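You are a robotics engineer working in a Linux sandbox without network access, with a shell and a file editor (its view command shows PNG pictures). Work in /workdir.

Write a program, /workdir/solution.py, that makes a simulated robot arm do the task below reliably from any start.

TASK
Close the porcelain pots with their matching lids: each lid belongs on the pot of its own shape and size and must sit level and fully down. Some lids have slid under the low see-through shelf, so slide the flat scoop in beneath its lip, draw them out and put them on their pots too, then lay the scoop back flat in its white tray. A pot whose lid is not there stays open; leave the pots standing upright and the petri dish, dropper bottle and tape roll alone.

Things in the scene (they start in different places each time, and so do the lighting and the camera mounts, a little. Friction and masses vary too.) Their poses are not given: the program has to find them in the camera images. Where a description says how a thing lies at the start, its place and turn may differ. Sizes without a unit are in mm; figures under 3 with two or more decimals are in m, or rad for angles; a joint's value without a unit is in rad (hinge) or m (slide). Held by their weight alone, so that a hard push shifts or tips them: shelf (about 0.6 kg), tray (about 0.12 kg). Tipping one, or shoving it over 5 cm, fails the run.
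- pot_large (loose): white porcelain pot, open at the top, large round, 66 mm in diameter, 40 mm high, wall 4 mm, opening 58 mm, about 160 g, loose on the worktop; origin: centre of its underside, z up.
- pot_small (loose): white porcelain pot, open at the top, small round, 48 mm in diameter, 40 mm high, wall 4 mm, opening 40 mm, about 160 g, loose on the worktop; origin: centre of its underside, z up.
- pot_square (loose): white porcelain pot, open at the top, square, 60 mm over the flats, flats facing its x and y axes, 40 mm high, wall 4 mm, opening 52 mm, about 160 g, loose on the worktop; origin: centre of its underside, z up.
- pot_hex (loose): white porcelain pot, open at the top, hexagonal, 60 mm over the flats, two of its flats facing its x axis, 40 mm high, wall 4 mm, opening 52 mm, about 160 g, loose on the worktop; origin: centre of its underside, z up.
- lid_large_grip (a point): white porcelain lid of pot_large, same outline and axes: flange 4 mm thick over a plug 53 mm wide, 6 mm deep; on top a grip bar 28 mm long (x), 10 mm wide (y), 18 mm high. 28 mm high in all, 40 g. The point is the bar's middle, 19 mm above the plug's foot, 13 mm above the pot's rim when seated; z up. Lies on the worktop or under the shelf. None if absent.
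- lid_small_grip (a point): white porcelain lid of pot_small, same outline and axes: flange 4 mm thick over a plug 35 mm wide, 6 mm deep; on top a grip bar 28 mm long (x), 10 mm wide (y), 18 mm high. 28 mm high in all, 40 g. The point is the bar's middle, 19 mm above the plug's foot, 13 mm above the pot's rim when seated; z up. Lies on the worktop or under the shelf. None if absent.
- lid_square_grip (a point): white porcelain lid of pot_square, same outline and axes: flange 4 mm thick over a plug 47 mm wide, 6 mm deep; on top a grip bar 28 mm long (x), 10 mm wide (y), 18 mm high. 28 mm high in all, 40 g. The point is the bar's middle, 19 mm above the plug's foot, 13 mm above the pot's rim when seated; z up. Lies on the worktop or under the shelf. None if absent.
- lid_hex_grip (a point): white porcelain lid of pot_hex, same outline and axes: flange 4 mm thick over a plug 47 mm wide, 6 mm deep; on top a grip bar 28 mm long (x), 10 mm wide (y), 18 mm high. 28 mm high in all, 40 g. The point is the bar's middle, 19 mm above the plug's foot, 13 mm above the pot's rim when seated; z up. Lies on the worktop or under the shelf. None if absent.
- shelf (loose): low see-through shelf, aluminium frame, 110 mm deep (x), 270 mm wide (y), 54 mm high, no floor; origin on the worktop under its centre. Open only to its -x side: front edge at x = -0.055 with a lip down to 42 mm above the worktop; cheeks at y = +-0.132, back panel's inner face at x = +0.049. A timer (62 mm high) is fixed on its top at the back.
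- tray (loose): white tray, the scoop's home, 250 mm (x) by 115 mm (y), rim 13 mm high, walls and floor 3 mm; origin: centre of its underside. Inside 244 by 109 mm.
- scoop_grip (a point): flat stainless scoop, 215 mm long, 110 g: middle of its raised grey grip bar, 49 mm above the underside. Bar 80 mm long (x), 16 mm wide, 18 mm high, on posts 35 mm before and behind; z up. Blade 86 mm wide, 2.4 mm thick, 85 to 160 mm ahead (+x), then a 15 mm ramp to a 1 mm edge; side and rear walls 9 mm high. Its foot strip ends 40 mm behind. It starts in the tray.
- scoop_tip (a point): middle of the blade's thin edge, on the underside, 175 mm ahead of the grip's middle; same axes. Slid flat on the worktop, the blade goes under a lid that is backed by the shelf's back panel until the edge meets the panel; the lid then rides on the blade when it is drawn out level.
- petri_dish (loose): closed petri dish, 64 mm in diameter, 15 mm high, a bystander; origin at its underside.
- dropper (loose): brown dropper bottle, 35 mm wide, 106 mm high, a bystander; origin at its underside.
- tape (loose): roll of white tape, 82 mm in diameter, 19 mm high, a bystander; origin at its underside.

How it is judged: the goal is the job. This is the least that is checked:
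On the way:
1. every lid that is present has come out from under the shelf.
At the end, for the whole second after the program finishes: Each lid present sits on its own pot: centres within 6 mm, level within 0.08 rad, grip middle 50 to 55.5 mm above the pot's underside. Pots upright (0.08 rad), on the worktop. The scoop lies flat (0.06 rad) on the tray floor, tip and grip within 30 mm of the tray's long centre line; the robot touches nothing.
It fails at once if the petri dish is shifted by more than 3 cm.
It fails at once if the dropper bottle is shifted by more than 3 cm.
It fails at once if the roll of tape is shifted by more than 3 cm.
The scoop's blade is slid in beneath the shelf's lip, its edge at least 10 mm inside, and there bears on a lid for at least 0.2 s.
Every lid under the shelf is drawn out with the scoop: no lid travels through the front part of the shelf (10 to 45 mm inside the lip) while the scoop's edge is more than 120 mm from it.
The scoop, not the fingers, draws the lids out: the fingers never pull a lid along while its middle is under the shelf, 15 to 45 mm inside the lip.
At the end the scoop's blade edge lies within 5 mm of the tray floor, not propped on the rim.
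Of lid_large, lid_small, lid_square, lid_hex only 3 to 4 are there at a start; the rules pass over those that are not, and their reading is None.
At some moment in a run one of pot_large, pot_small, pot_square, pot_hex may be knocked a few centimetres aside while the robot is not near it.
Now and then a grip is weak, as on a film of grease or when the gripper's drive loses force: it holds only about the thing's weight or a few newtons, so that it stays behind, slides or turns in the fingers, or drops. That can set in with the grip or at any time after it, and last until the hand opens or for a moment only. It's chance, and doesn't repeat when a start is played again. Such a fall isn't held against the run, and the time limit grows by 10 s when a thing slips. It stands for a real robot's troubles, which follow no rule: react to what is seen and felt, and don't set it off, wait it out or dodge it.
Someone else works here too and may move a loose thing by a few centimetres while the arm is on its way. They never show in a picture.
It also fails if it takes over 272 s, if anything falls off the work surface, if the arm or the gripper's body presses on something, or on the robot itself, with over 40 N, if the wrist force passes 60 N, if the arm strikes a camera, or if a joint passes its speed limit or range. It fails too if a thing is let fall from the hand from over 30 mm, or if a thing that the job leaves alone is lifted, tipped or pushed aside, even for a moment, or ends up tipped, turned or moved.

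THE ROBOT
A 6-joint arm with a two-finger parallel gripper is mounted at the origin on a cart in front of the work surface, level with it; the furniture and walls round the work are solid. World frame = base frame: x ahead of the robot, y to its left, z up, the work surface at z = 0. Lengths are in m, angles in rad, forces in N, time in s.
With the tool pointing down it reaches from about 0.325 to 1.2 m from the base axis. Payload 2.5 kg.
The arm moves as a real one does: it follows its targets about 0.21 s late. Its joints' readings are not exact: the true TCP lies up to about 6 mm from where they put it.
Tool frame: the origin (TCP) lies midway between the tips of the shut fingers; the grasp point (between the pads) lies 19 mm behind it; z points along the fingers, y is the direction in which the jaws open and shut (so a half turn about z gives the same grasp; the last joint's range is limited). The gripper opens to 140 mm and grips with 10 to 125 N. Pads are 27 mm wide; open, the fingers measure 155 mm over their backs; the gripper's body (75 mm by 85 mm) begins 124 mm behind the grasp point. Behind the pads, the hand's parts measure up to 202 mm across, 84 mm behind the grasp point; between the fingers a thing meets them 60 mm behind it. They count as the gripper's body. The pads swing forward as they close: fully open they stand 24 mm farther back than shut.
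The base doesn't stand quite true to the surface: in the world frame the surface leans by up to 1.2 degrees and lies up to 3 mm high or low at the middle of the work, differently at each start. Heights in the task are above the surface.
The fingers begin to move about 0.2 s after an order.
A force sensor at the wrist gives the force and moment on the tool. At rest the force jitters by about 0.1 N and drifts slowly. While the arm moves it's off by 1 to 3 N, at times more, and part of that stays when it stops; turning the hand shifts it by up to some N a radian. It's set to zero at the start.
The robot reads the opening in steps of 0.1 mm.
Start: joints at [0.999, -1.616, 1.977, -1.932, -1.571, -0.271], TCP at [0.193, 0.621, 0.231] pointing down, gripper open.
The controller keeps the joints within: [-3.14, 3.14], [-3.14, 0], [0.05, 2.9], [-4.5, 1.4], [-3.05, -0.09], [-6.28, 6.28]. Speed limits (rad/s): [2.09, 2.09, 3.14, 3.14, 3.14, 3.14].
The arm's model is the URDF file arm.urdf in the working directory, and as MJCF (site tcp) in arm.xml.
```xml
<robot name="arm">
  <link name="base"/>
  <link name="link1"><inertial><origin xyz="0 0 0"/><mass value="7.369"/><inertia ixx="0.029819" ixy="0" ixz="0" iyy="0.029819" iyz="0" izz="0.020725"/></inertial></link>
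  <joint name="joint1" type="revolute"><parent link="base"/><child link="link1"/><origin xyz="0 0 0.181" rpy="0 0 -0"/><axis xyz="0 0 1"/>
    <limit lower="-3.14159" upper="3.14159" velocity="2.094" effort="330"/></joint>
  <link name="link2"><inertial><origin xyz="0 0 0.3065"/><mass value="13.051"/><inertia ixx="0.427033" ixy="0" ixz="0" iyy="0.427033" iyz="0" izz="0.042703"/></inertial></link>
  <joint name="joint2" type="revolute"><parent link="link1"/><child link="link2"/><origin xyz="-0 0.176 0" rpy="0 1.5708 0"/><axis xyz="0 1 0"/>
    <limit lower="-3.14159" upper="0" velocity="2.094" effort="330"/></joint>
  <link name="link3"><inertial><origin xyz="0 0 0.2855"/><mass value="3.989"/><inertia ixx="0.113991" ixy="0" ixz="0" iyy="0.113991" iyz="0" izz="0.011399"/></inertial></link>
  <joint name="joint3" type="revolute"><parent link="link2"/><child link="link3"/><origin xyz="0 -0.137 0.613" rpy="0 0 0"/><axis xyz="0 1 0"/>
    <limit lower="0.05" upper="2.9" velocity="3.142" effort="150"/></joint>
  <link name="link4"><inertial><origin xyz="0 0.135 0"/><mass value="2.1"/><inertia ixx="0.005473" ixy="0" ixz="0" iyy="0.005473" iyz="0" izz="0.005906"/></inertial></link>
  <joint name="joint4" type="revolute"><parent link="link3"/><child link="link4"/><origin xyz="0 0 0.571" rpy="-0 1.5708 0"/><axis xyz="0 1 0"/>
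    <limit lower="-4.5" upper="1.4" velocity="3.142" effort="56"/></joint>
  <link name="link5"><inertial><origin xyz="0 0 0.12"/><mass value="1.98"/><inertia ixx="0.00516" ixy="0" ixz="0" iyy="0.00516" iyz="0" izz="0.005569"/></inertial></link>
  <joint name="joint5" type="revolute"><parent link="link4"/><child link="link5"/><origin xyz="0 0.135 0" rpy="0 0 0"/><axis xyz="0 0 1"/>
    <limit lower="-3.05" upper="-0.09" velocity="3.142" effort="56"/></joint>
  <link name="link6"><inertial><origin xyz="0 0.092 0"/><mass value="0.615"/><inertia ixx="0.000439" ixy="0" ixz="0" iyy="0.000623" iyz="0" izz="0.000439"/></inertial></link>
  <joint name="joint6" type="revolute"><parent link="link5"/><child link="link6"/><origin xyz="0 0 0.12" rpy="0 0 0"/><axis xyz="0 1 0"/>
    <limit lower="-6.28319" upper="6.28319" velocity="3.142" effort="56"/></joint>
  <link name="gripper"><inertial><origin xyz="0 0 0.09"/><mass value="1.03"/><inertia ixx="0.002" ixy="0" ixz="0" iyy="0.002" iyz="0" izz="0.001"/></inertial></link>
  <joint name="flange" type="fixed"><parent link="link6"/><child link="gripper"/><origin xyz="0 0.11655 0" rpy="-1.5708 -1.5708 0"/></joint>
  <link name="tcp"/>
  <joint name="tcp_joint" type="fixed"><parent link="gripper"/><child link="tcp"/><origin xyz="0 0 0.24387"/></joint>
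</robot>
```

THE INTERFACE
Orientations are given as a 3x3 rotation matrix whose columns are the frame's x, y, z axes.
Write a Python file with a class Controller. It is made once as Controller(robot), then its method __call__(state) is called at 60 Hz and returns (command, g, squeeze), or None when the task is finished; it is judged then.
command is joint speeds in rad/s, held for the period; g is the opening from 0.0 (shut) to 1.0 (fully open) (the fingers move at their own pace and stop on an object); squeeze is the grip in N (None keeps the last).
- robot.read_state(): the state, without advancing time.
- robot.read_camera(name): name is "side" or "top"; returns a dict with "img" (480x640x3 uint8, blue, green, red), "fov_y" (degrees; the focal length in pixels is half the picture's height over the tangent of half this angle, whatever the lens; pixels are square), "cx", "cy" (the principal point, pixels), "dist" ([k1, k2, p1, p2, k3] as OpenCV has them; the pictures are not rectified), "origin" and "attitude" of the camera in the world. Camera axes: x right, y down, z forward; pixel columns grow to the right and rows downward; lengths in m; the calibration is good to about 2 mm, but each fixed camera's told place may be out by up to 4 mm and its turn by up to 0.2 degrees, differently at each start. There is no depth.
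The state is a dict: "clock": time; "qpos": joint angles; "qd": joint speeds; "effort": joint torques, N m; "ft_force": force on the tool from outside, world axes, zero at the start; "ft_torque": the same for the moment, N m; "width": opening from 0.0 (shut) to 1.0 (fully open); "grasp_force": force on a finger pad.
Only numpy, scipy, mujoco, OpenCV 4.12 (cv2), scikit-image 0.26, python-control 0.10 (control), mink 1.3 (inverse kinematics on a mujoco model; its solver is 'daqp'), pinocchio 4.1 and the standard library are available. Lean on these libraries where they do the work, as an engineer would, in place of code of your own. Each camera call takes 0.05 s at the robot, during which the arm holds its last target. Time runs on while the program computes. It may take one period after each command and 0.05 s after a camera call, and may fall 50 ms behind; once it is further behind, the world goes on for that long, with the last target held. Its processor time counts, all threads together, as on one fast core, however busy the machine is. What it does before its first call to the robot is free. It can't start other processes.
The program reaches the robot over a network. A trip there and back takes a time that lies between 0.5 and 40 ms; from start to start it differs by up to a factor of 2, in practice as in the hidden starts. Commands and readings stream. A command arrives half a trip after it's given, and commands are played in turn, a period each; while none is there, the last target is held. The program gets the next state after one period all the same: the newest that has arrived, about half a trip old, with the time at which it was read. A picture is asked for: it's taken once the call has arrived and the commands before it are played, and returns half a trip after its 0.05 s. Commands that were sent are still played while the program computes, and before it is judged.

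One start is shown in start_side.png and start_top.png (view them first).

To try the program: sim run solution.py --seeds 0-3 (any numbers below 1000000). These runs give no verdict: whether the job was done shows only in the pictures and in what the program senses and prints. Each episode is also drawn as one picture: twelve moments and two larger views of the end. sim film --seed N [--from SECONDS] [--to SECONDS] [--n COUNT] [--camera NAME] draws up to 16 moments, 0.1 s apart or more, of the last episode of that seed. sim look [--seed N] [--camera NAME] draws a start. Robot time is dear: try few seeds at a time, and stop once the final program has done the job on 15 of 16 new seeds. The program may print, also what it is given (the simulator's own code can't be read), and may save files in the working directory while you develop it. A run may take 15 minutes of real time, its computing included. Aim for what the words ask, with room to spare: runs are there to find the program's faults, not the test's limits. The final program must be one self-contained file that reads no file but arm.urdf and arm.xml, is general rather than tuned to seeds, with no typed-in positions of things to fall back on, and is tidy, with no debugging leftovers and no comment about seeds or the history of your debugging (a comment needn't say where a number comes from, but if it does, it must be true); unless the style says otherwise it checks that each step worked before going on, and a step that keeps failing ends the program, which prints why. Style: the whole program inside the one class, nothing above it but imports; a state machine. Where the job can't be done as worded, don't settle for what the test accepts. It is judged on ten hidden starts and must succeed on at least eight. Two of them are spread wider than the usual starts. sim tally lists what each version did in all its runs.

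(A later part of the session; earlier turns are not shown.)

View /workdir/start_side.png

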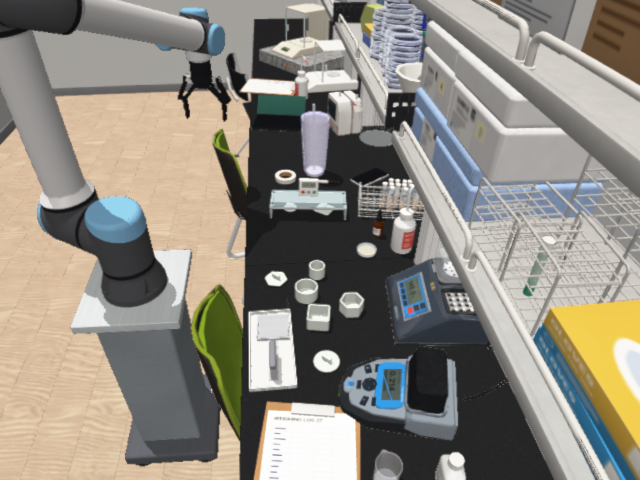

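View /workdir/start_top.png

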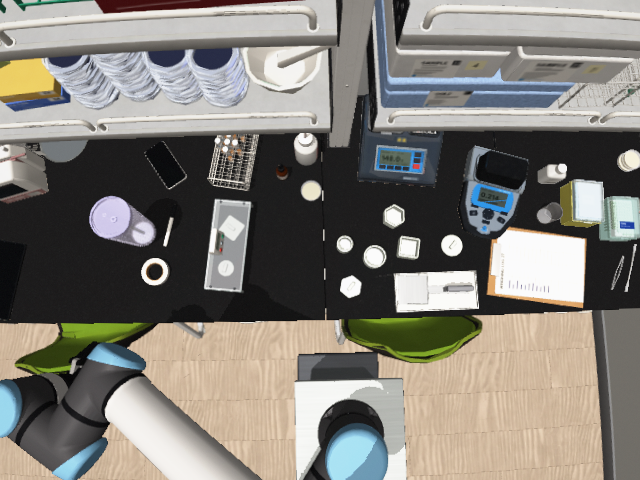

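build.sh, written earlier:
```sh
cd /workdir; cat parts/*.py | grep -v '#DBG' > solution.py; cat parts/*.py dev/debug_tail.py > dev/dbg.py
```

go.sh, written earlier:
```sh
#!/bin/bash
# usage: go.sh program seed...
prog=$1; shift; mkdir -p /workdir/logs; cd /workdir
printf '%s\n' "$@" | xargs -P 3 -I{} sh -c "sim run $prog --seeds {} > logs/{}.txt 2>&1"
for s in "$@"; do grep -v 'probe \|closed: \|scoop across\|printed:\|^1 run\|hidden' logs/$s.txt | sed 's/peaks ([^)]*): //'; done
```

```bash
cd /workdir && wc -l parts/* && cat parts/00_head.py parts/10_states.py
```

```bash
cd /workdir && cat parts/15_motion.py parts/17_plan.py
```

```bash
cd /workdir && cat parts/20_models.py parts/30_camera.py
```

```bash
cd /workdir && cat parts/40_survey.py parts/45_checks.py; cat dev/ed.py dev/go.sh dev/build.sh dev/debug_tail.py
```

```text
   98 parts/00_head.py
  196 parts/10_states.py
  259 parts/15_motion.py
  213 parts/17_plan.py
  123 parts/20_models.py
  148 parts/30_camera.py
  353 parts/40_survey.py
   57 parts/45_checks.py
 1447 total
from collections import Counter, deque
from itertools import product
from types import SimpleNamespace

import cv2
import mink
import mujoco
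import numpy as np
from scipy import ndimage, optimize
from scipy.spatial.transform import Rotation
from skimage.feature import peak_local_max


class Controller:
    """Closes the pots with their lids, drawing lids out from under the shelf with the scoop.

    A state machine: each state is a generator that yields joint speeds and returns the next state.
    Every job starts and ends in `survey`, which finds all things afresh, sees what the last job
    achieved and picks the next one. A step that goes wrong raises Setback and leads to `recover`.

    Places are in the scene frame: the world frame, levelled so that the worktop is z = 0.
    A pose of the hand is (x, y, z, yaw, lean) of the TCP; the lean is about the jaws' axis.
    """

    class Setback(Exception):
        """A step did not work; the message says what was seen or felt."""

    # Porcelain: width over the flats and number of sides (0 is round); heights of a lid's foot.
    SHAPES = {'large': (0.066, 0), 'small': (0.048, 0), 'square': (0.060, 4), 'hex': (0.060, 6)}
    ON_RIM, SEATED, ON_BLADE = 0.040, 0.034, 0.0024

    # Shelf and scoop, along their own x axes.
    LIP, PANEL = -0.055, 0.049
    FINGER_ROOM = 0.032
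    SCOOP_TIP, SCOOP_MIDDLE, SCOOP_HOLD = 0.175, 0.0675, 0.020

    # Arm and hand. The wrist must stay in front of the wall rack that overhangs the worktop.
    DT = 1 / 60
    STROKE, WRIST_HEIGHT, SENSOR_HEIGHT = 0.140, 0.360, 0.360
    WRIST_MAX_X = 0.650
    LOOKOUT = (0.27, 0.31, 0.19)
    CRUISE, SKIM = 0.075, 0.002
    LID_SQUEEZE, SCOOP_SQUEEZE = 15.0, 50.0
    PAD_GIVE = 4.8e-5
    BUMP_FORCE = 18.0
    MAX_TRIES = 5

    # Pictures: map cell (m), supersampling, lens blur (pixels), misfit that counts as an outlier (grey levels),
    # and the height at which each kind's outline is seen.
    CELL, FINE, LENS_BLUR, MISFIT = 0.002, 4, 0.5, 30.0
    MIDDLE = {'lid': 0.009, 'petri': 0.010, 'pot': 0.022, 'capped': 0.024, 'tray': 0.008, 'shelf': 0.048}

    def __init__(self, robot):
        cv2.setNumThreads(1)
        self.robot = robot
        self.models = self.build_models()
        self.grid = np.dstack(np.meshgrid(np.arange(160, 410), np.arange(-260, 290), indexing='ij')) * self.CELL

        arm = mujoco.MjModel.from_xml_path('arm.xml')
        self.commanded, self.measured = mink.Configuration(arm), mink.Configuration(arm)
        self.task = mink.FrameTask('tcp', 'site', position_cost=1.0, orientation_cost=0.5)
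        speeds = {f'joint{i + 1}': 0.8 * limit for i, limit in enumerate((2.09, 2.09, 3.14, 3.14, 3.14, 3.14))}
        self.limits = [mink.ConfigurationLimit(arm), mink.VelocityLimit(arm, speeds)]

        # Scene to robot: a rigid frame from the cameras, plus an affine correction learnt by a Kalman filter.
        self.mounts = {}
        self.frame = np.eye(4)[:3]
        self.correction = np.zeros((3, 3))
        self.covariance = np.diag(np.tile([0.006, 0.005, 0.005], 3) ** 2)

        self.state = self.pose = self.scene = self.held = self.job = self.dropped = self.released = None
        self.wrenches = deque(maxlen=12)
        self.opening, self.squeeze = self.STROKE, self.LID_SQUEEZE
        self.probed = False
        self.lid_count = 0
        self.seated = {}
        self.alarms = []
        self.tries = Counter()
        self.trouble = 'none'
        self.routine = self.start()

    def __call__(self, state):
        self.state = state
        self.wrenches.append(np.r_[state['ft_force'], state['ft_torque']])
        while self.routine:
            try:
                return next(self.routine), self.opening / self.STROKE, self.squeeze
            except StopIteration as finished:
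                self.routine = finished.value and finished.value()
            except self.Setback as setback:
                self.trouble = str(setback)
                self.say(f'setback: {setback}')
                self.routine = self.recover()
        return None

    def say(self, text):
        print(f'[{self.state["clock"]:6.1f} s] {text}')

    # ------------------------------------------------------------------ states

    def start(self):
        self.commanded.update(self.state['qpos'])
        self.align_cameras(self.picture('top'), self.picture('side'))
        tcp = self.commanded.get_transform_frame_to_world('tcp', 'site').as_matrix()
        position = self.frame[:, :3].T @ (tcp[:3, 3] - self.frame[:, 3])
        yield self.servo(np.r_[position, np.arctan2(tcp[1, 0], tcp[0, 0]), 0])
        return self.survey

    def survey(self):
        """Look at everything with the arm out of the way, and choose what to do next."""
        if self.scene:
            yield from self.travel(np.r_[self.LOOKOUT, self.pose[3], 0], settle=False)
            yield from self.settle(0.01)
        self.scene = scene = self.perceive(self.picture('top'), self.picture('side'))
        self.learn_from_scoop()
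        closed = sorted(shape for shape, pot in scene.pots.items() if pot.kind == 'capped')
        self.seated = {shape: scene.pots[shape].pose for shape in closed}
        home = scene.scoop.pose[2] > 0 and self.in_tray(scene.scoop, scene.tray, 0.001)
        self.say(f'closed: {closed}, loose: {[lid.shape for lid in scene.lids]}, under the shelf: '
                 f'{len(scene.hidden)}, scoop {"in" if home else "out of"} its tray')

        if not self.probed:
            self.lid_count = len(closed) + len(scene.lids) + len(scene.hidden)
            return self.attempt('feeling for the worktop', self.probe)
        if way_out := self.plan_withdrawal():
            self.job = way_out
            return self.attempt('pulling the scoop clear of the shelf', self.pick_scoop)
        if lids := [lid for lid in scene.lids if lid.shape in scene.pots and lid.shape not in closed]:
            self.job = max(lids, key=lambda lid: (lid.pose[2] > 0, -self.tries[f'placing the {lid.shape} lid']))
            return self.attempt(f'placing the {self.job.shape} lid', self.pick_lid)
        if len(closed) + len(scene.hidden) < self.lid_count:
            self.trouble = 'a lid or its pot is not to be seen'
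            return self.attempt('looking again', self.survey, limit=2)
        if scene.hidden:
            self.job = self.plan_draw()
            if not self.job:
                self.trouble = 'there is no clear way for the scoop to a lid'
                return self.attempt('looking again', self.survey, limit=2)
            step = 'drawing out a lid' if self.job.state == self.draw_lid else 'bringing the scoop to the shelf'
            return self.attempt(f'{step} ({len(scene.hidden)} to go)', self.pick_scoop)
        if not home:
            pose = self.scoop_home(scene.tray, scene.scoop.pose[3] - scene.tray.pose[3])
            self.job = SimpleNamespace(state=self.carry_scoop, path=[pose])
            return self.attempt('laying the scoop in its tray', self.pick_scoop)
        self.say('finished: every lid is on its pot and the scoop is in its tray')
        return None

    def attempt(self, step, state, limit=MAX_TRIES):
        """Go on to a state, unless that step keeps failing."""
        self.tries[step] += 1
        if self.tries[step] > limit:
            self.say(f'giving up after {limit} tries at {step}; last trouble: {self.trouble}')
            return None
        return state

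    def probe(self):
        """Touch the worktop at three free spots, to learn where it is for the arm."""
        self.opening = 0.0
        for spot in self.probe_spots():
            yield from self.travel(np.r_[spot, self.CRUISE, self.pose[3], 0])
            self.check_unmoved([thing for thing in self.scene.things if self.gap(thing, spot) < 0.08])
            doubt = 0.0015 + 2.5 * self.doubt(spot, [0, 0, 1])
            yield from self.move_to(doubt)
            touch = yield from self.lower(-doubt, speed=0.004)
            if not touch:
                raise self.Setback('felt no worktop')
            self.say(f'probe {touch.z*1000:.1f} doubt {doubt*1000:.1f} F {touch.force.round(1)}')  #DBG
            self.learn(spot, [0, 0, 1], touch.z, 0.0003)
        self.probed = True
        return self.survey

    def pick_lid(self):
        lid = self.job
        grasp = self.plan_grasp(lid, self.scene.pots[lid.shape])
        self.opening, self.squeeze = grasp.opening, self.LID_SQUEEZE
        yield from self.travel(grasp.pose + [0, 0, 0.065, 0, 0])
        self.check_unmoved([lid])
        yield from self.reach_down(grasp.pose[2], 0.021, f'the {lid.shape} lid')
        width = yield from self.grip((0.010, 0.028), f'the {lid.shape} lid')
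        by_its_ends = width > 0.02
        self.hold(lid, width, np.r_[self.pose[:2], lid.pose[2], self.pose[3] + by_its_ends * np.pi / 2])
        if lid.pose[2] > 0.008:
            raise self.Setback(f'the {lid.shape} lid lay askew on something, so it is set down level first')
        return self.carry_lid

    def carry_lid(self):
        """Bring the lid near its pot and measure there, against the dark worktop, how it sits in the hand."""
        shape = self.held.thing.shape
        pot = self.scene.pots[shape]
        yaw = self.plan_turn(pot, self.pose, self.held.turn)[1]
        yield from self.travel(self.sighting_pose(pot, yaw))
        self.sight_lid()
        if self.held.thing.shape != shape:
            self.trouble = 'the shape of the lid in the hand is unclear'
            return self.attempt('telling a lid\'s shape', self.carry_lid)
        self.check_unmoved([pot])
        return self.seat_lid

    def seat_lid(self):
        """Lower the lid until it is felt to rest; let go if that is as deep as a seated lid lies."""
        held = self.held
        shape = held.thing.shape
        pot = self.scene.pots[shape]
        aim, yaw = pot.pose[:2].copy(), self.pose[3] + held.turn
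        yield from self.travel(self.hand_for(np.r_[aim, self.CRUISE, yaw]), settle=False, route=False)
        yield from self.move_to(self.ON_RIM + 0.007 - held.offset[2])
        self.check_unmoved([pot])
        held.grounded = True
        for _ in range(3):
            touch = yield from self.lower(self.SEATED - 0.003 - held.offset[2], speed=0.006)
            if not touch:
                raise self.Setback(f'felt no pot under the {shape} lid')
            foot = touch.z + held.offset[2]
            self.say(f'the {shape} lid rests {1000 * (foot - self.SEATED):+.1f} mm from fully down')
            if foot>self.SEATED+.0025: self.say(f'   lever {touch.lever.round(4)} {touch.force.round(1)} weak {held.weak}')  #DBG
            # If the lid slid in the fingers the depth tells nothing, and the next survey must judge it.
            if foot < self.SEATED + 0.0025 or held.weak:
                if not held.weak:
                    self.seated[shape] = pot.pose
                yield from self.let_go()
                return self.survey
            # The plug stands on the rim: move it away from where it touches.
            aim -= 0.0025 * touch.lever / np.linalg.norm(touch.lever)
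            yield from self.move_to(self.pose[2] + 0.002, settle=False)
            yield from self.move(self.hand_for(np.r_[aim, foot + 0.002, yaw]))
        raise self.Setback(f'the {shape} lid would not go down into its pot')

    def pick_scoop(self):
        scoop = self.scene.scoop
        yaw = min((self.wrap(scoop.pose[3] + half) for half in (0, np.pi)), key=lambda yaw: abs(yaw - self.pose[3]))
        grasp = np.r_[self.outward(scoop.pose, [self.SCOOP_HOLD, 0, 0.036]), yaw, 0]
        self.opening, self.squeeze = 0.042, self.SCOOP_SQUEEZE
        yield from self.travel(grasp + [0, 0, 0.06, 0, 0])
        self.check_unmoved([thing for thing in self.scene.things
                            if min(self.gap(thing, self.outward(scoop.pose, [x, 0])) for x in (0, 0.15)) < 0.08])
        yield from self.reach_down(grasp[2], 0.025, 'the scoop')
        width = yield from self.grip((0.016,), 'the scoop')
        self.hold(scoop, width, np.r_[self.outward(self.pose, [-self.SCOOP_HOLD * np.cos(yaw - scoop.pose[3]), 0]),
                                      scoop.pose[2:]])
        return self.job.state

    def carry_scoop(self):
        """Carry the scoop to the start of its path and lay it down there."""
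        goal = self.job.path[0]
        hand = self.hand_for(goal)
        self.held.rests.append(goal)
        yield from self.travel(hand + [0, 0, self.CRUISE, 0, 0])
        self.held.rests.pop()
        middle = self.outward(goal, [self.SCOOP_MIDDLE, 0])
        self.check_unmoved([thing for thing in self.scene.things if self.gap(thing, middle) < 0.14])
        yield from self.set_down(hand[2])
        return self.survey

    def draw_lid(self):
        """Slide the blade in under the lip and under the lid as far as the back panel, then draw it out level."""
        self.held.grounded = True
        hands = np.array([self.hand_for(pose) for pose in self.job.path])
        yield from self.move_to(hands[0, 2] + self.SKIM, settle=False)
        yield from self.move(hands[0] + [0, 0, self.SKIM, 0, 0], settle=False)
        gone = yield from self.slide_in(hands)
        yield from self.slide_out(gone[::-1])
        return self.survey

    def withdraw_scoop(self):
        self.held.grounded = True
        yield from self.slide_out(np.array([self.hand_for(pose) for pose in self.job.path]))
        return self.survey

    def recover(self):
        """Put down whatever is in the hand, open the hand, and look again."""
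        if not self.attempt('recovering', True, limit=3 * self.MAX_TRIES):
            return None
        held = self.held
        if not held:
            yield from self.open_hand(max(self.opening, 0.038))
        elif held.thing.kind == 'scoop' and held.grounded:
            yield from self.let_go()
        else:
            held.grounded = False
            rest = min(held.rests, key=lambda pose: np.linalg.norm(pose[:2] - self.held_pose(self.pose)[:2]))
            far = np.linalg.norm(rest[:2] - self.held_pose(self.pose)[:2]) > 0.01
            if held.thing.kind == 'lid':
                rest = np.r_[self.parking_spot(self.pose), 0] if far or rest[2] > 0.008 else rest[:3]
                hand = self.hand_for(np.r_[rest, self.pose[3] + held.turn])
            else:
                hand = self.hand_for(rest)
                # A scoop that slipped may hang nose down: keep it high, and let the worktop turn it level.
                if held.weak and far:
                    yield from self.move_to(hand[2] + 2 * self.CRUISE, settle=False)
                self.squeeze = self.LID_SQUEEZE
            yield from self.travel(np.r_[hand[:2], self.pose[2], hand[3:]], settle=False)
            yield from self.set_down(hand[2])
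        return self.survey
```

```text
    # ------------------------------------------------------------------ moving the arm

    def basis(self, xy):
        return np.r_[1, xy[:2] - self.grid[len(self.grid) // 2, self.grid.shape[1] // 2]]

    def doubt(self, xy, direction):
        """Standard deviation of the arm's place in the scene, along a direction."""
        row = np.kron(direction, self.basis(xy))
        return np.sqrt(row @ self.covariance @ row)

    def learn(self, xy, direction, excess, noise):
        """At xy the arm's own reckoning was found to exceed its true place by so much along a direction."""
        row = np.kron(direction, self.basis(xy))
        gain = self.covariance @ row / (row @ self.covariance @ row + noise ** 2)
        self.covariance -= np.outer(gain, row @ self.covariance)
        change = (gain * excess).reshape(3, 3)
        self.correction += change
        self.pose[:3] -= change @ self.basis(self.pose)

    @staticmethod
    def attitude(pose):
        return Rotation.from_euler('ZYX', [pose[3], pose[4], np.pi])

    def servo(self, pose):
        """Joint speeds that take the arm's target to a hand pose in one period."""
        self.pose = np.array(pose, float)
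        level = Rotation.from_rotvec([self.correction[2, 2], -self.correction[2, 1], 0])
        place = np.r_[pose[:2], 0] + self.correction @ self.basis(pose) + level.apply([0, 0, pose[2]])
        self.target = self.frame @ np.r_[place, 1]
        turn = mink.SO3.from_matrix(self.frame[:, :3] @ (level * self.attitude(pose)).as_matrix())
        self.task.set_target(mink.SE3.from_rotation_and_translation(turn, self.target))
        speeds = mink.solve_ik(self.commanded, [self.task], self.DT, 'daqp', 1e-9, limits=self.limits)
        self.commanded.integrate_inplace(speeds, self.DT)
        return speeds

    def tcp(self):
        """Where the TCP is now; it lags behind its target."""
        self.measured.update(self.state['qpos'])
        place = self.measured.get_transform_frame_to_world('tcp', 'site').translation()
        return self.pose[:3] + (place - self.target) @ self.frame[:, :3]

    def wrench(self, samples=12):
        return np.mean(list(self.wrenches)[-samples:], axis=0)

    def width(self):
        """Distance between the pads' faces; the reading is less by what they give under the squeeze."""
        return self.state['width'] * self.STROKE + self.PAD_GIVE * self.state['grasp_force']

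    def grip_is_weak(self):
        return self.state['grasp_force'] < 0.6 * self.squeeze

    def step(self, pose):
        """One period of motion, watching the grip on what is held."""
        yield self.servo(pose)
        held = self.held
        if held and self.width() < held.width - 0.004:
            held.thing.pose = self.held_pose(np.r_[self.tcp(), self.pose[3:]])
            self.dropped, self.held = held.thing, None
            raise self.Setback(f'the {held.thing.kind} slipped out of the fingers')
        if held and not held.weak and self.grip_is_weak():
            held.weak = True
            if not held.grounded:
                raise self.Setback(f'the grip on the {held.thing.kind} went weak')
            self.say(f'the grip on the {held.thing.kind} went weak')

    def pause(self, seconds):
        for _ in range(round(seconds / self.DT)):
            yield from self.step(self.pose)

    def settle(self, within=0.0003):
        for _ in range(90):
            if np.abs(self.state['qpos'] - self.commanded.q).max() < 1.5 * within:
                break
            yield from self.step(self.pose)

    def move(self, goal, settle=True):
        """Straight, smooth move; it backs off along its way if the hand bumps into something."""
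        start, rest = self.pose, self.wrench()[:3]
        change = goal - start
        length = np.linalg.norm(change[:3])
        swing = np.arctan2(*goal[1::-1]) - np.arctan2(*start[1::-1])
        duration = max(np.sqrt(length / 0.35), length / 0.35, abs(swing) / 0.75, abs(swing - change[3]) / 1.2,
                       abs(change[4]) / 0.6)
        count = int(np.ceil(duration / self.DT))
        for t in np.arange(1, count + 1) / count:
            yield from self.step(start + change * t ** 3 * (10 - 15 * t + 6 * t ** 2))
            if np.linalg.norm(self.wrench(2)[:3] - rest) > self.BUMP_FORCE:
                self.pose[:3] = self.tcp() - 0.01 * change[:3] / max(length, 0.01)
                yield from self.pause(0.5)
                raise self.Setback('the hand bumped into something')
        if settle:
            yield from self.settle()

    def move_to(self, z, settle=True):
        yield from self.move(np.r_[self.pose[:2], z, self.pose[3:]], settle)

    def travel(self, goal, settle=True, route=True):
        """Go to a pose by way of a height that clears everything in between."""
        if np.linalg.norm(goal[:2] - self.pose[:2]) > 0.01 or abs(goal[3] - self.pose[3]) > 0.1:
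            for stop in self.plan_route(goal) if self.held and route else [goal]:
                safe = self.safe_height(self.pose, stop)
                if self.pose[2] < safe - 0.002:
                    yield from self.move_to(safe, settle=False)
                yield from self.move(np.r_[stop[:2], max(stop[2], safe), stop[3:]], settle=False)
        yield from self.move(goal, settle)

    def lower(self, floor, speed, force=2.0):
        """Go down steadily until something is felt; return the height and wrench of the touch, or None."""
        yield from self.pause(0.1)
        rest = self.wrench(8)
        overrun = 0.0
        while overrun < 0.4:
            overrun += self.DT * (self.pose[2] <= floor)
            yield from self.step(np.r_[self.pose[:2], max(floor, self.pose[2] - speed * self.DT), self.pose[3:]])
            if self.wrench(1)[2] - rest[2] > force:
                break
        else:
            return None
        # The arm lags, so its target is thrown back past the touch to stop it short.
        z = self.tcp()[2]
        peak = self.wrench(1) - rest
        for period in range(18):
            yield from self.step(np.r_[self.pose[:2], z + speed * (0.5 if period < 5 else 0.03), self.pose[3:]])
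            peak = max(peak, self.wrench(2) - rest, key=lambda wrench: wrench[2])
        moment = peak[3:] - np.cross(self.attitude(self.pose).apply([0, 0, self.SENSOR_HEIGHT]), peak[:3])
        return SimpleNamespace(z=z, force=peak[:3], lever=np.array([-moment[1], moment[0]]) / peak[2])

    def reach_down(self, z, careful, name):
        """Bring the open fingers down round a bar, slowly where they might land on it."""
        yield from self.move_to(z + careful, settle=False)
        yield from self.settle(0.002)
        if (yield from self.lower(z, speed=0.014, force=4.0)):
            raise self.Setback(f'the fingers met something on the way down to {name}')

    def grip(self, widths, name):
        """Close the fingers gently on a bar, anew if the grip is weak; return which of its widths they found."""
        opening = self.opening
        for _ in range(3):
            while self.opening > 0:
                self.opening = max(0.0, self.opening - 0.08 * self.DT)
                yield from self.pause(self.DT)
            yield from self.pause(0.25)
            for _ in range(12):
                before = self.width()
                yield from self.pause(0.12)
                if before - self.width() < 0.00015:
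                    break
            if self.width() < 0.004 or not self.grip_is_weak():
                break
            self.say(f'the grip on {name} is weak; gripping anew')
            yield from self.open_hand(opening)
        width = min(widths, key=lambda width: abs(width - self.width()))
        if abs(width - self.width()) > 0.0012:
            raise self.Setback(f'the fingers stopped {1000 * self.width():.1f} mm apart, not flat on the bar of {name}')
        return width

    def hold(self, thing, width, pose):
        """Note that the hand now holds a thing that lies at a pose.

        `rests` are poses where it may be put down; while `grounded` it has nowhere to fall.
        """
        self.held = SimpleNamespace(thing=thing, width=width, rests=[pose], weak=False, grounded=False,
                                    offset=self.inward(self.pose, pose[:3]), turn=self.wrap(pose[3] - self.pose[3]))
        self.scene.things.remove(thing)

    def held_pose(self, hand):
        return np.r_[self.outward(hand, self.held.offset), hand[3] + self.held.turn]

    def hand_for(self, pose):
        """The hand's pose that puts the held thing at a pose."""
        yaw = self.pose[3] + self.wrap(pose[3] - self.held.turn - self.pose[3])
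        return np.r_[pose[:3] - self.turned(self.held.offset, yaw), yaw, self.pose[4]]

    def open_hand(self, opening):
        self.held, self.opening = None, opening
        for _ in range(90):
            yield from self.pause(self.DT)
            if self.width() > opening - 0.002:
                break

    def let_go(self):
        held = self.held
        held.thing.pose = self.held_pose(self.pose)
        self.scene.things.append(held.thing)
        if held.thing.kind == 'lid':
            self.dropped = held.thing
        elif not held.weak:
            self.released = self.pose.copy()
        yield from self.open_hand(held.width + 0.02)

    def set_down(self, z, careful=0.016):
        """Lower what is held until it rests, which should be at hand height z, and let go."""
        if self.pose[2] > z + careful:
            yield from self.move_to(z + careful, settle=False)
        yield from self.settle(0.002)
        self.held.grounded = True
        touch = yield from self.lower(z - 0.012, speed=0.008, force=4.0)
        self.say(f'set down {touch and round(1000*(touch.z-z),1)} {touch and touch.force.round(1)}')  #DBG
        yield from self.let_go()

    @staticmethod
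    def along(poses, distances):
        """Poses at some distances along a path."""
        way = np.r_[0, np.cumsum(np.linalg.norm(np.diff(poses[:, :2], axis=0), axis=1))]
        return np.transpose([np.interp(distances, way, column) for column in poses.T])

    @staticmethod
    def length(poses):
        return np.linalg.norm(np.diff(poses[:, :2], axis=0), axis=1).sum()

    def slide_in(self, hands):
        """Push the scoop along a path with its edge pressed lightly on the worktop; return the part it went."""
        dip, press = 0.02, 2.0
        lean = dip * np.cos(self.held.turn)
        yield from self.move(hands[0] + [0, 0, (self.SCOOP_TIP - self.SCOOP_HOLD) * dip + self.SKIM, 0, lean])
        yield from self.pause(0.2)
        hanging = self.wrench()
        touch = yield from self.lower(hands[0, 2], speed=0.004, force=0.8)
        first = lift = (touch.z if touch else self.pose[2]) - hands[0, 2] - 0.0004
        ahead = self.turned([1, 0, 0], self.held_pose(hands[-1])[3])
        length = self.length(hands)
        gone, blocked, drags = 0.0, 0.0, []
        while gone < length and blocked < 0.006 and not self.held.weak:
            advance = self.DT * (0.035 if gone < length - 0.07 else 0.022)
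            gone = min(length, gone + advance)
            yield from self.step(self.along(hands, gone) + [0, 0, lift, 0, lean])
            felt = self.wrench(4) - hanging
            lift = np.clip(lift + 0.0002 * self.DT * (felt[2] - press), first - 0.001, first + 0.002)
            # The moment at the wrist shows the drag on the blade more clearly than the force does.
            moment = felt[3:] - np.cross(ahead * (self.SCOOP_TIP - self.SCOOP_HOLD), [0, 0, press])
            drags.append(np.cross([0, 0, 1], ahead) @ moment / (self.SENSOR_HEIGHT + self.pose[2]))
            if gone > 0.02 and drags[-1] > np.median(drags) + 0.7:
                blocked += advance
        self.say(f'slid {gone*1000:.0f}/{length*1000:.0f} blocked {blocked*1000:.1f} lift {first*1000:.1f}->{lift*1000:.1f} drag {np.median(drags) if drags else 0:.2f} max {max(drags,default=0):.2f}')  #DBG
        if gone < length - 0.01:
            self.trouble = 'the scoop did not get as far as the back panel'
            self.say(self.trouble)
        yield from self.pause(0.5)
        return self.along(hands, np.linspace(0, gone, len(hands)))

    def slide_out(self, hands):
        """Draw the scoop along a path, level and just off the worktop, and lay it down at its end."""
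        hands = hands + [0, 0, self.SKIM, 0, 0]
        length = self.length(hands)
        yield from self.move(self.along(hands, 0.002), settle=False)
        for t in np.linspace(0, 1, round((0.5 + length / 0.07) / self.DT)):
            yield from self.step(self.along(hands, 0.002 + (length - 0.002) * t * t * (3 - 2 * t)))
        yield from self.set_down(hands[-1, 2] - self.SKIM)

    def learn_from_scoop(self):
        """Where the scoop was let go its bar marks the middle of the jaws, which tells the arm's error there."""
        hand, self.released = self.released, None
        scoop = self.scene.scoop.pose
        if hand is not None and scoop[2] == 0:
            across, excess = self.turned([0, 1, 0], scoop[3]), self.inward(scoop, hand[:2])[1]
            self.say(f'scoop across {excess*1000:.1f} along {self.inward(scoop, hand[:2])[0]*1000:.1f}')  #DBG
            if abs(excess) < 0.002 + 3 * self.doubt(hand, across):
                self.learn(hand, across, excess, 0.0008)

    # ------------------------------------------------------------------ planning

    def footprints(self, things, above=0.0):
        return [self.outward(thing.pose, outline) for thing in things
                for outline, height in thing.model.solids if thing.pose[2] + height > above]

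    def gap(self, thing, xy):
        """Distance from a place to a thing's outline; negative inside."""
        return min(-cv2.pointPolygonTest(np.float32(outline), tuple(np.float32(xy[:2])), True)
                   for outline in self.footprints([thing]))

    def room(self):
        """Map of the distance to anything that lies on the worktop."""
        return self.distance(self.region(self.footprints(self.scene.things)) | self.scene.clutter)

    def open_worktop(self):
        """Map of what is surely worktop, being amid the task's things, and within the wrist's bounds."""
        things = [thing for thing in self.scene.things if thing.kind not in ('petri', 'dropper')]
        hull = cv2.convexHull(np.float32(np.vstack(self.footprints(things))))[:, 0]
        return self.region([hull]) & (self.grid[..., 0] < self.WRIST_MAX_X)

    def probe_spots(self):
        """Three free spots far apart: two toward the shelf and one toward the pots."""
        room = self.room()
        tall = self.distance(self.region(self.footprints(self.scene.things, 0.07)))
        free = (room > 0.032) & (tall > 0.085) & self.open_worktop() & (self.grid[..., 0] < self.WRIST_MAX_X - 0.02)
        spots = self.grid[free]
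        ease = np.minimum(room[free], 0.06)
        return [spots[(spots @ way + 2 * ease).argmax()] for way in ([-1, 0.5], [1, 0.5], [0, -0.6])]

    def parking_spot(self, hand):
        """The nearest spot with room to put a lid down and pick it up again."""
        room = self.room()
        free = self.open_worktop() & (self.grid[..., 0] < self.WRIST_MAX_X - self.wrist_x(hand) + hand[0])
        score = 10 * np.minimum(room, 0.065) - np.linalg.norm(self.grid - hand[:2], axis=2)
        return self.grid[free][score[free].argmax()]

    def wrist_x(self, hand):
        return hand[..., 0] + self.WRIST_HEIGHT * np.sin(hand[..., 4]) * np.cos(hand[..., 3])

    def hand_sections(self, hand, opening):
        """Corners of the hand's cross-sections in the scene, from the finger tips up to the wrist."""
        half = opening / 2
        sections = ((0, 0.014, half + 0.009), (0.020, 0.014, half + 0.009), (0.040, 0.014, half + 0.011),
                    (0.060, 0.018, half + 0.022), (0.080, 0.020, half + 0.034), (0.105, 0.020, 0.066 + half / 2),
                    (0.150, 0.040, 0.066 + half / 2), (0.245, 0.048, 0.048), (0.420, 0.050, 0.050))
        corners = np.array([np.c_[self.rect(-x, x, -y, y), np.full(4, -z)] for z, x, y in sections])
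        return corners @ self.attitude(hand).as_matrix().T + hand[:3]

    def hand_clearance(self, hand, opening, things):
        """Least gap between the hand and the things that reach up to its parts."""
        sections = self.hand_sections(hand, opening)[:6]
        points = np.vstack([(sections * (1 - t) + np.roll(sections, 1, axis=1) * t).reshape(-1, 3) for t in (0, 0.5)])
        gaps = [0.02]
        for thing in things:
            if self.gap(thing, hand) < 0.13:
                for outline, height in thing.model.solids:
                    outline = np.float32(self.outward(thing.pose, outline))
                    gaps += [max(-cv2.pointPolygonTest(outline, (x, y), True), z - thing.pose[2] - height)
                             for x, y, z in points]
        return min(gaps)

    def plan_turn(self, pot, hand, turn):
        """Cost and yaw of the hand that line the lid up with its pot, with the wrist clear of the rack."""
        sides = self.sides(pot)
        period = 2 * np.pi / sides if sides else np.pi / 12
        first = hand[3] + (self.wrap(pot.pose[3] - turn - hand[3], period) if sides else 0)
        options = []
        for yaw in first + period * np.arange(-np.ceil(np.pi / period), np.ceil(np.pi / period) + 1):
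            way = np.linspace(hand, np.r_[pot.pose[:3], yaw, hand[4]], 9)
            excess = max(0, self.wrist_x(way).max() - self.WRIST_MAX_X)
            options.append((300 * excess + 0.1 * abs(yaw - hand[3]) + max(0, abs(yaw) - np.pi), yaw))
        return min(options)

    def plan_grasp(self, lid, pot):
        """How to take a lid: across its bar or, if there is no room, by the bar's ends; leaning only if need be."""
        others = [thing for thing in self.scene.things if thing is not lid]
        options = []
        for quarter, lean in product(range(4), np.radians([0, 5, -5, 10, -10, 15, -15, 20, -20])):
            height = lid.pose[2] + 0.013 + 0.0135 * abs(np.sin(lean))
            hand = np.r_[lid.pose[:2], height, self.wrap(lid.pose[3] + quarter * np.pi / 2), lean]
            hand[:2] -= self.turned([0.005 * np.tan(lean), 0], hand[3])
            cost = self.plan_turn(pot, hand, lid.pose[3] - hand[3])[0] + 2 * abs(lean) + 1.5 * (quarter % 2)
            cost += 0.1 * abs(hand[3] - self.pose[3])
            options.append(SimpleNamespace(cost=cost, pose=hand, opening=0.052 if quarter % 2 else 0.038))
        best = None
        for option in sorted(options, key=lambda option: option.cost):
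            if best is None or option.cost < best.cost:
                option.cost += 300 * max(0, 0.006 - self.hand_clearance(option.pose, option.opening, others))
                best = min(best or option, option, key=lambda option: option.cost)
        return best

    def safe_height(self, start, goal):
        """Height of the TCP at which hand and load pass over everything between two poses."""
        hands = np.linspace(start, goal, 12)
        outlines = [[hand[:2] + self.polygon(0.13)] for hand in hands]
        if self.held:
            for hand, parts in zip(hands, outlines):
                parts += [self.outward(self.held_pose(hand), outline) for outline, _ in self.held.thing.model.solids]
        swept = self.distance(self.region(sum(outlines, []))) < 0.01
        hang = -self.held.offset[2] if self.held else 0.0
        for height in (0.116, 0.106):
            if (self.region(self.footprints(self.scene.things, height - 0.001)) & swept).any():
                return height + 0.015 + hang
        return self.CRUISE + hang

    def plan_route(self, goal):
        """Stops on the way to a pose that keep the load over bare worktop as far as may be, in case it falls."""
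        start, held = self.pose, self.held
        exposure = np.clip(1 - self.room() / 0.055, 0, 1)
        vias = np.vstack([[(start[:2] + goal[:2]) / 2], self.grid[::10, ::10][self.open_worktop()[::10, ::10]]])
        legs = np.linalg.norm(vias - start[:2], axis=1), np.linalg.norm(goal[:2] - vias, axis=1)
        share = (legs[0] / (legs[0] + legs[1] + 1e-9))[:, None]
        stops = np.c_[vias, start[2:] + share * (goal[2:] - start[2:])]
        costs = np.r_[0, np.full(len(vias) - 1, 0.15)]
        reach = (0, self.SCOOP_MIDDLE, 0.13) if held.thing.kind == 'scoop' else (0,)
        for leg, (a, b) in zip(legs, ((start, stops), (stops, goal))):
            hands = np.linspace(a, b, 20)
            heading = np.stack([np.cos(hands[..., 3] + held.turn), np.sin(hands[..., 3] + held.turn)], -1)
            risk = np.mean([self.sample(exposure, hands[..., :2] + x * heading) for x in reach], axis=(0, 1))
            costs += leg * (1 + 8 * risk)
        costs[1:] += 10 * (self.wrist_x(stops[1:]) > self.WRIST_MAX_X)
        return [stops[costs.argmin()], goal] if costs.argmin() else [goal]

    def sighting_pose(self, pot, yaw):
        """A pose near the pot where the side camera sees the held lid against bare worktop."""
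        side = self.scene.side
        busy = self.distance(self.silhouette(side, self.scene.things, 0.0) | self.scene.clutter)
        tall = self.distance(self.region(self.footprints(self.scene.things, 0.07)))
        options = []
        for dx, dy, z in product(np.linspace(-0.12, 0.09, 15), np.linspace(-0.06, 0.15, 15), (self.CRUISE, 0.1)):
            hand = np.r_[pot.pose[:2] + [dx, dy], z - self.held.offset[2], yaw, self.pose[4]]
            if self.wrist_x(hand) <= self.WRIST_MAX_X and hand[0] > 0.40:
                options.append(hand)
        hands = np.array(options)
        lids = hands[:, :3] + [0, 0, self.held.offset[2] + 0.008]
        clear = np.minimum(self.sample(busy, self.along_ray(side, lids, 0.0)), 0.048)
        score = 8 * clear - np.linalg.norm(lids - pot.pose[:3], axis=1) - (self.sample(tall, lids) < 0.1)
        # Should the lid fall there or on the last stretch, it had better not land on another thing.
        others = [thing for thing in self.scene.things if thing is not pot]
        room = self.distance(self.region(self.footprints(others)) | self.scene.clutter)
        score += 3 * np.minimum(self.sample(room, np.linspace(lids, pot.pose[:3], 5)).min(0), 0.04)
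        return hands[score.argmax()]

    def scoop_paths(self, lid):
        """Ways for the scoop to a lid, as poses in the shelf's frame, each with a cost for its awkwardness."""
        x, y = self.inward(self.scene.shelf.pose, lid.pose[:2])
        costs, paths = [], []
        for first, last, knee in product(np.radians(np.arange(-45, 46, 5)), np.radians(np.arange(-12, 13, 4)),
                                         (None, -0.04, -0.01, 0.015)):
            start = min(self.LIP - 0.022, x - 0.055) - 0.035 * abs(np.sin(first))
            depths = np.linspace(start, self.PANEL - 0.043 * abs(np.sin(last)), 16)
            yaws = np.interp(depths, (knee, depths[-1]) if knee else (start, -0.01), (first, last))
            depths = np.minimum(depths, self.PANEL - 0.043 * np.abs(np.sin(yaws)))
            sideways = np.cumsum(np.tan(yaws) * np.gradient(depths))
            sideways += y - np.interp(x, depths, sideways)
            grips = np.c_[depths, sideways] - self.SCOOP_TIP * np.c_[np.cos(yaws), np.sin(yaws)]
            for aside in (-0.006, -0.003, 0, 0.003, 0.006):
                costs.append(0.004 * abs(first) + 0.025 * np.abs(yaws[depths > -0.02]).mean() + 0.7 * abs(aside))
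                paths.append(np.c_[grips + [0, aside], np.zeros(len(yaws)), yaws])
        return np.array(costs), np.array(paths)

    def scoop_clearance(self, poses, low, high):
        """Least gap along scoop poses (..., n, 4): from the scoop to anything, from the fingers to tall things."""
        def spread(points):
            c, s = np.cos(poses[..., None, 3]), np.sin(poses[..., None, 3])
            return poses[..., None, :2] + np.stack([c * points[:, 0] - s * points[:, 1],
                                                    s * points[:, 0] + c * points[:, 1]], -1)
        body = [(x, y) for x in np.linspace(0.085, 0.175, 6) for y in (-0.043, 0.043)]
        body += [(x, y) for x in np.linspace(-0.04, 0.07, 7) for y in (-0.012, 0.012)]
        body += [(x, y) for x in (0.085, 0.175) for y in (-0.021, 0, 0.021)]
        fingers = self.rect(-0.014, 0.014, -0.032, 0.032) + [self.SCOOP_HOLD, 0]
        to_rack = self.WRIST_MAX_X + 0.015 - spread(np.array([[self.SCOOP_HOLD, 0]]))[..., 0]
        return np.concatenate([self.sample(low, spread(np.array(body))), self.sample(high, spread(fingers)), to_rack],
                              axis=-1).min((-1, -2))

    def plan_draw(self):
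        """The best clear way to a lid under the shelf, and whether the scoop can slide there from where it lies."""
        scene = self.scene
        shelf = scene.shelf.pose
        cheeks = [self.outward(shelf, self.rect(-0.055, 0.055, y - 0.002, y + 0.002)) for y in (-0.132, 0.132)]
        others = [thing for thing in scene.things if thing is not scene.scoop]
        high = self.distance(self.region(self.footprints(others, 0.03)))
        options = []
        for lid in scene.hidden:
            obstacles = self.footprints([thing for thing in others if thing is not lid and thing is not scene.shelf])
            low = self.distance(self.region(obstacles + cheeks) | scene.clutter)
            costs, paths = self.scoop_paths(lid)
            paths = np.concatenate([self.outward(shelf, paths[..., :3]), paths[..., 3:] + shelf[3]], axis=-1)
            gaps = self.scoop_clearance(paths, low, high)
            best = (np.minimum(gaps, 0.012) - costs - (gaps < 0.003)).argmax()
            if gaps[best] >= 0.003:
                path, now = paths[best], scene.scoop.pose
                lead = np.linspace(now, np.r_[path[0, :3], now[3] + self.wrap(path[0, 3] - now[3])], 12)
                low = self.distance(self.region(self.footprints(others)) | scene.clutter)
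                slide = now[2] == 0 and (self.scoop_clearance(lead, low, high) > 0.002 or
                                         np.abs(lead[-1] - now).max() < 0.006)
                options.append((not slide, np.linalg.norm(path[0, :2] - now[:2]), path))
        if not options:
            return None
        carry, _, path = min(options, key=lambda option: option[:2])
        return SimpleNamespace(state=self.carry_scoop if carry else self.draw_lid, path=path)

    def plan_withdrawal(self):
        """If the scoop was left with its blade under the shelf, the way straight back out."""
        scoop, shelf = self.scene.scoop.pose, self.scene.shelf.pose
        edge = self.inward(shelf, self.outward(scoop, [[self.SCOOP_TIP, -0.043], [self.SCOOP_TIP, 0.043]]))
        inside = edge[:, 0].max() - self.LIP
        if inside < -0.006 or inside > 0.12 or np.abs(edge[:, 1]).max() > 0.135 or np.cos(scoop[3] - shelf[3]) < 0.6:
            return None
        back = np.r_[self.outward(scoop, [-(inside + 0.022) / np.cos(scoop[3] - shelf[3]), 0]), scoop[2:]]
        return SimpleNamespace(state=self.withdraw_scoop, path=[scoop, back])
```

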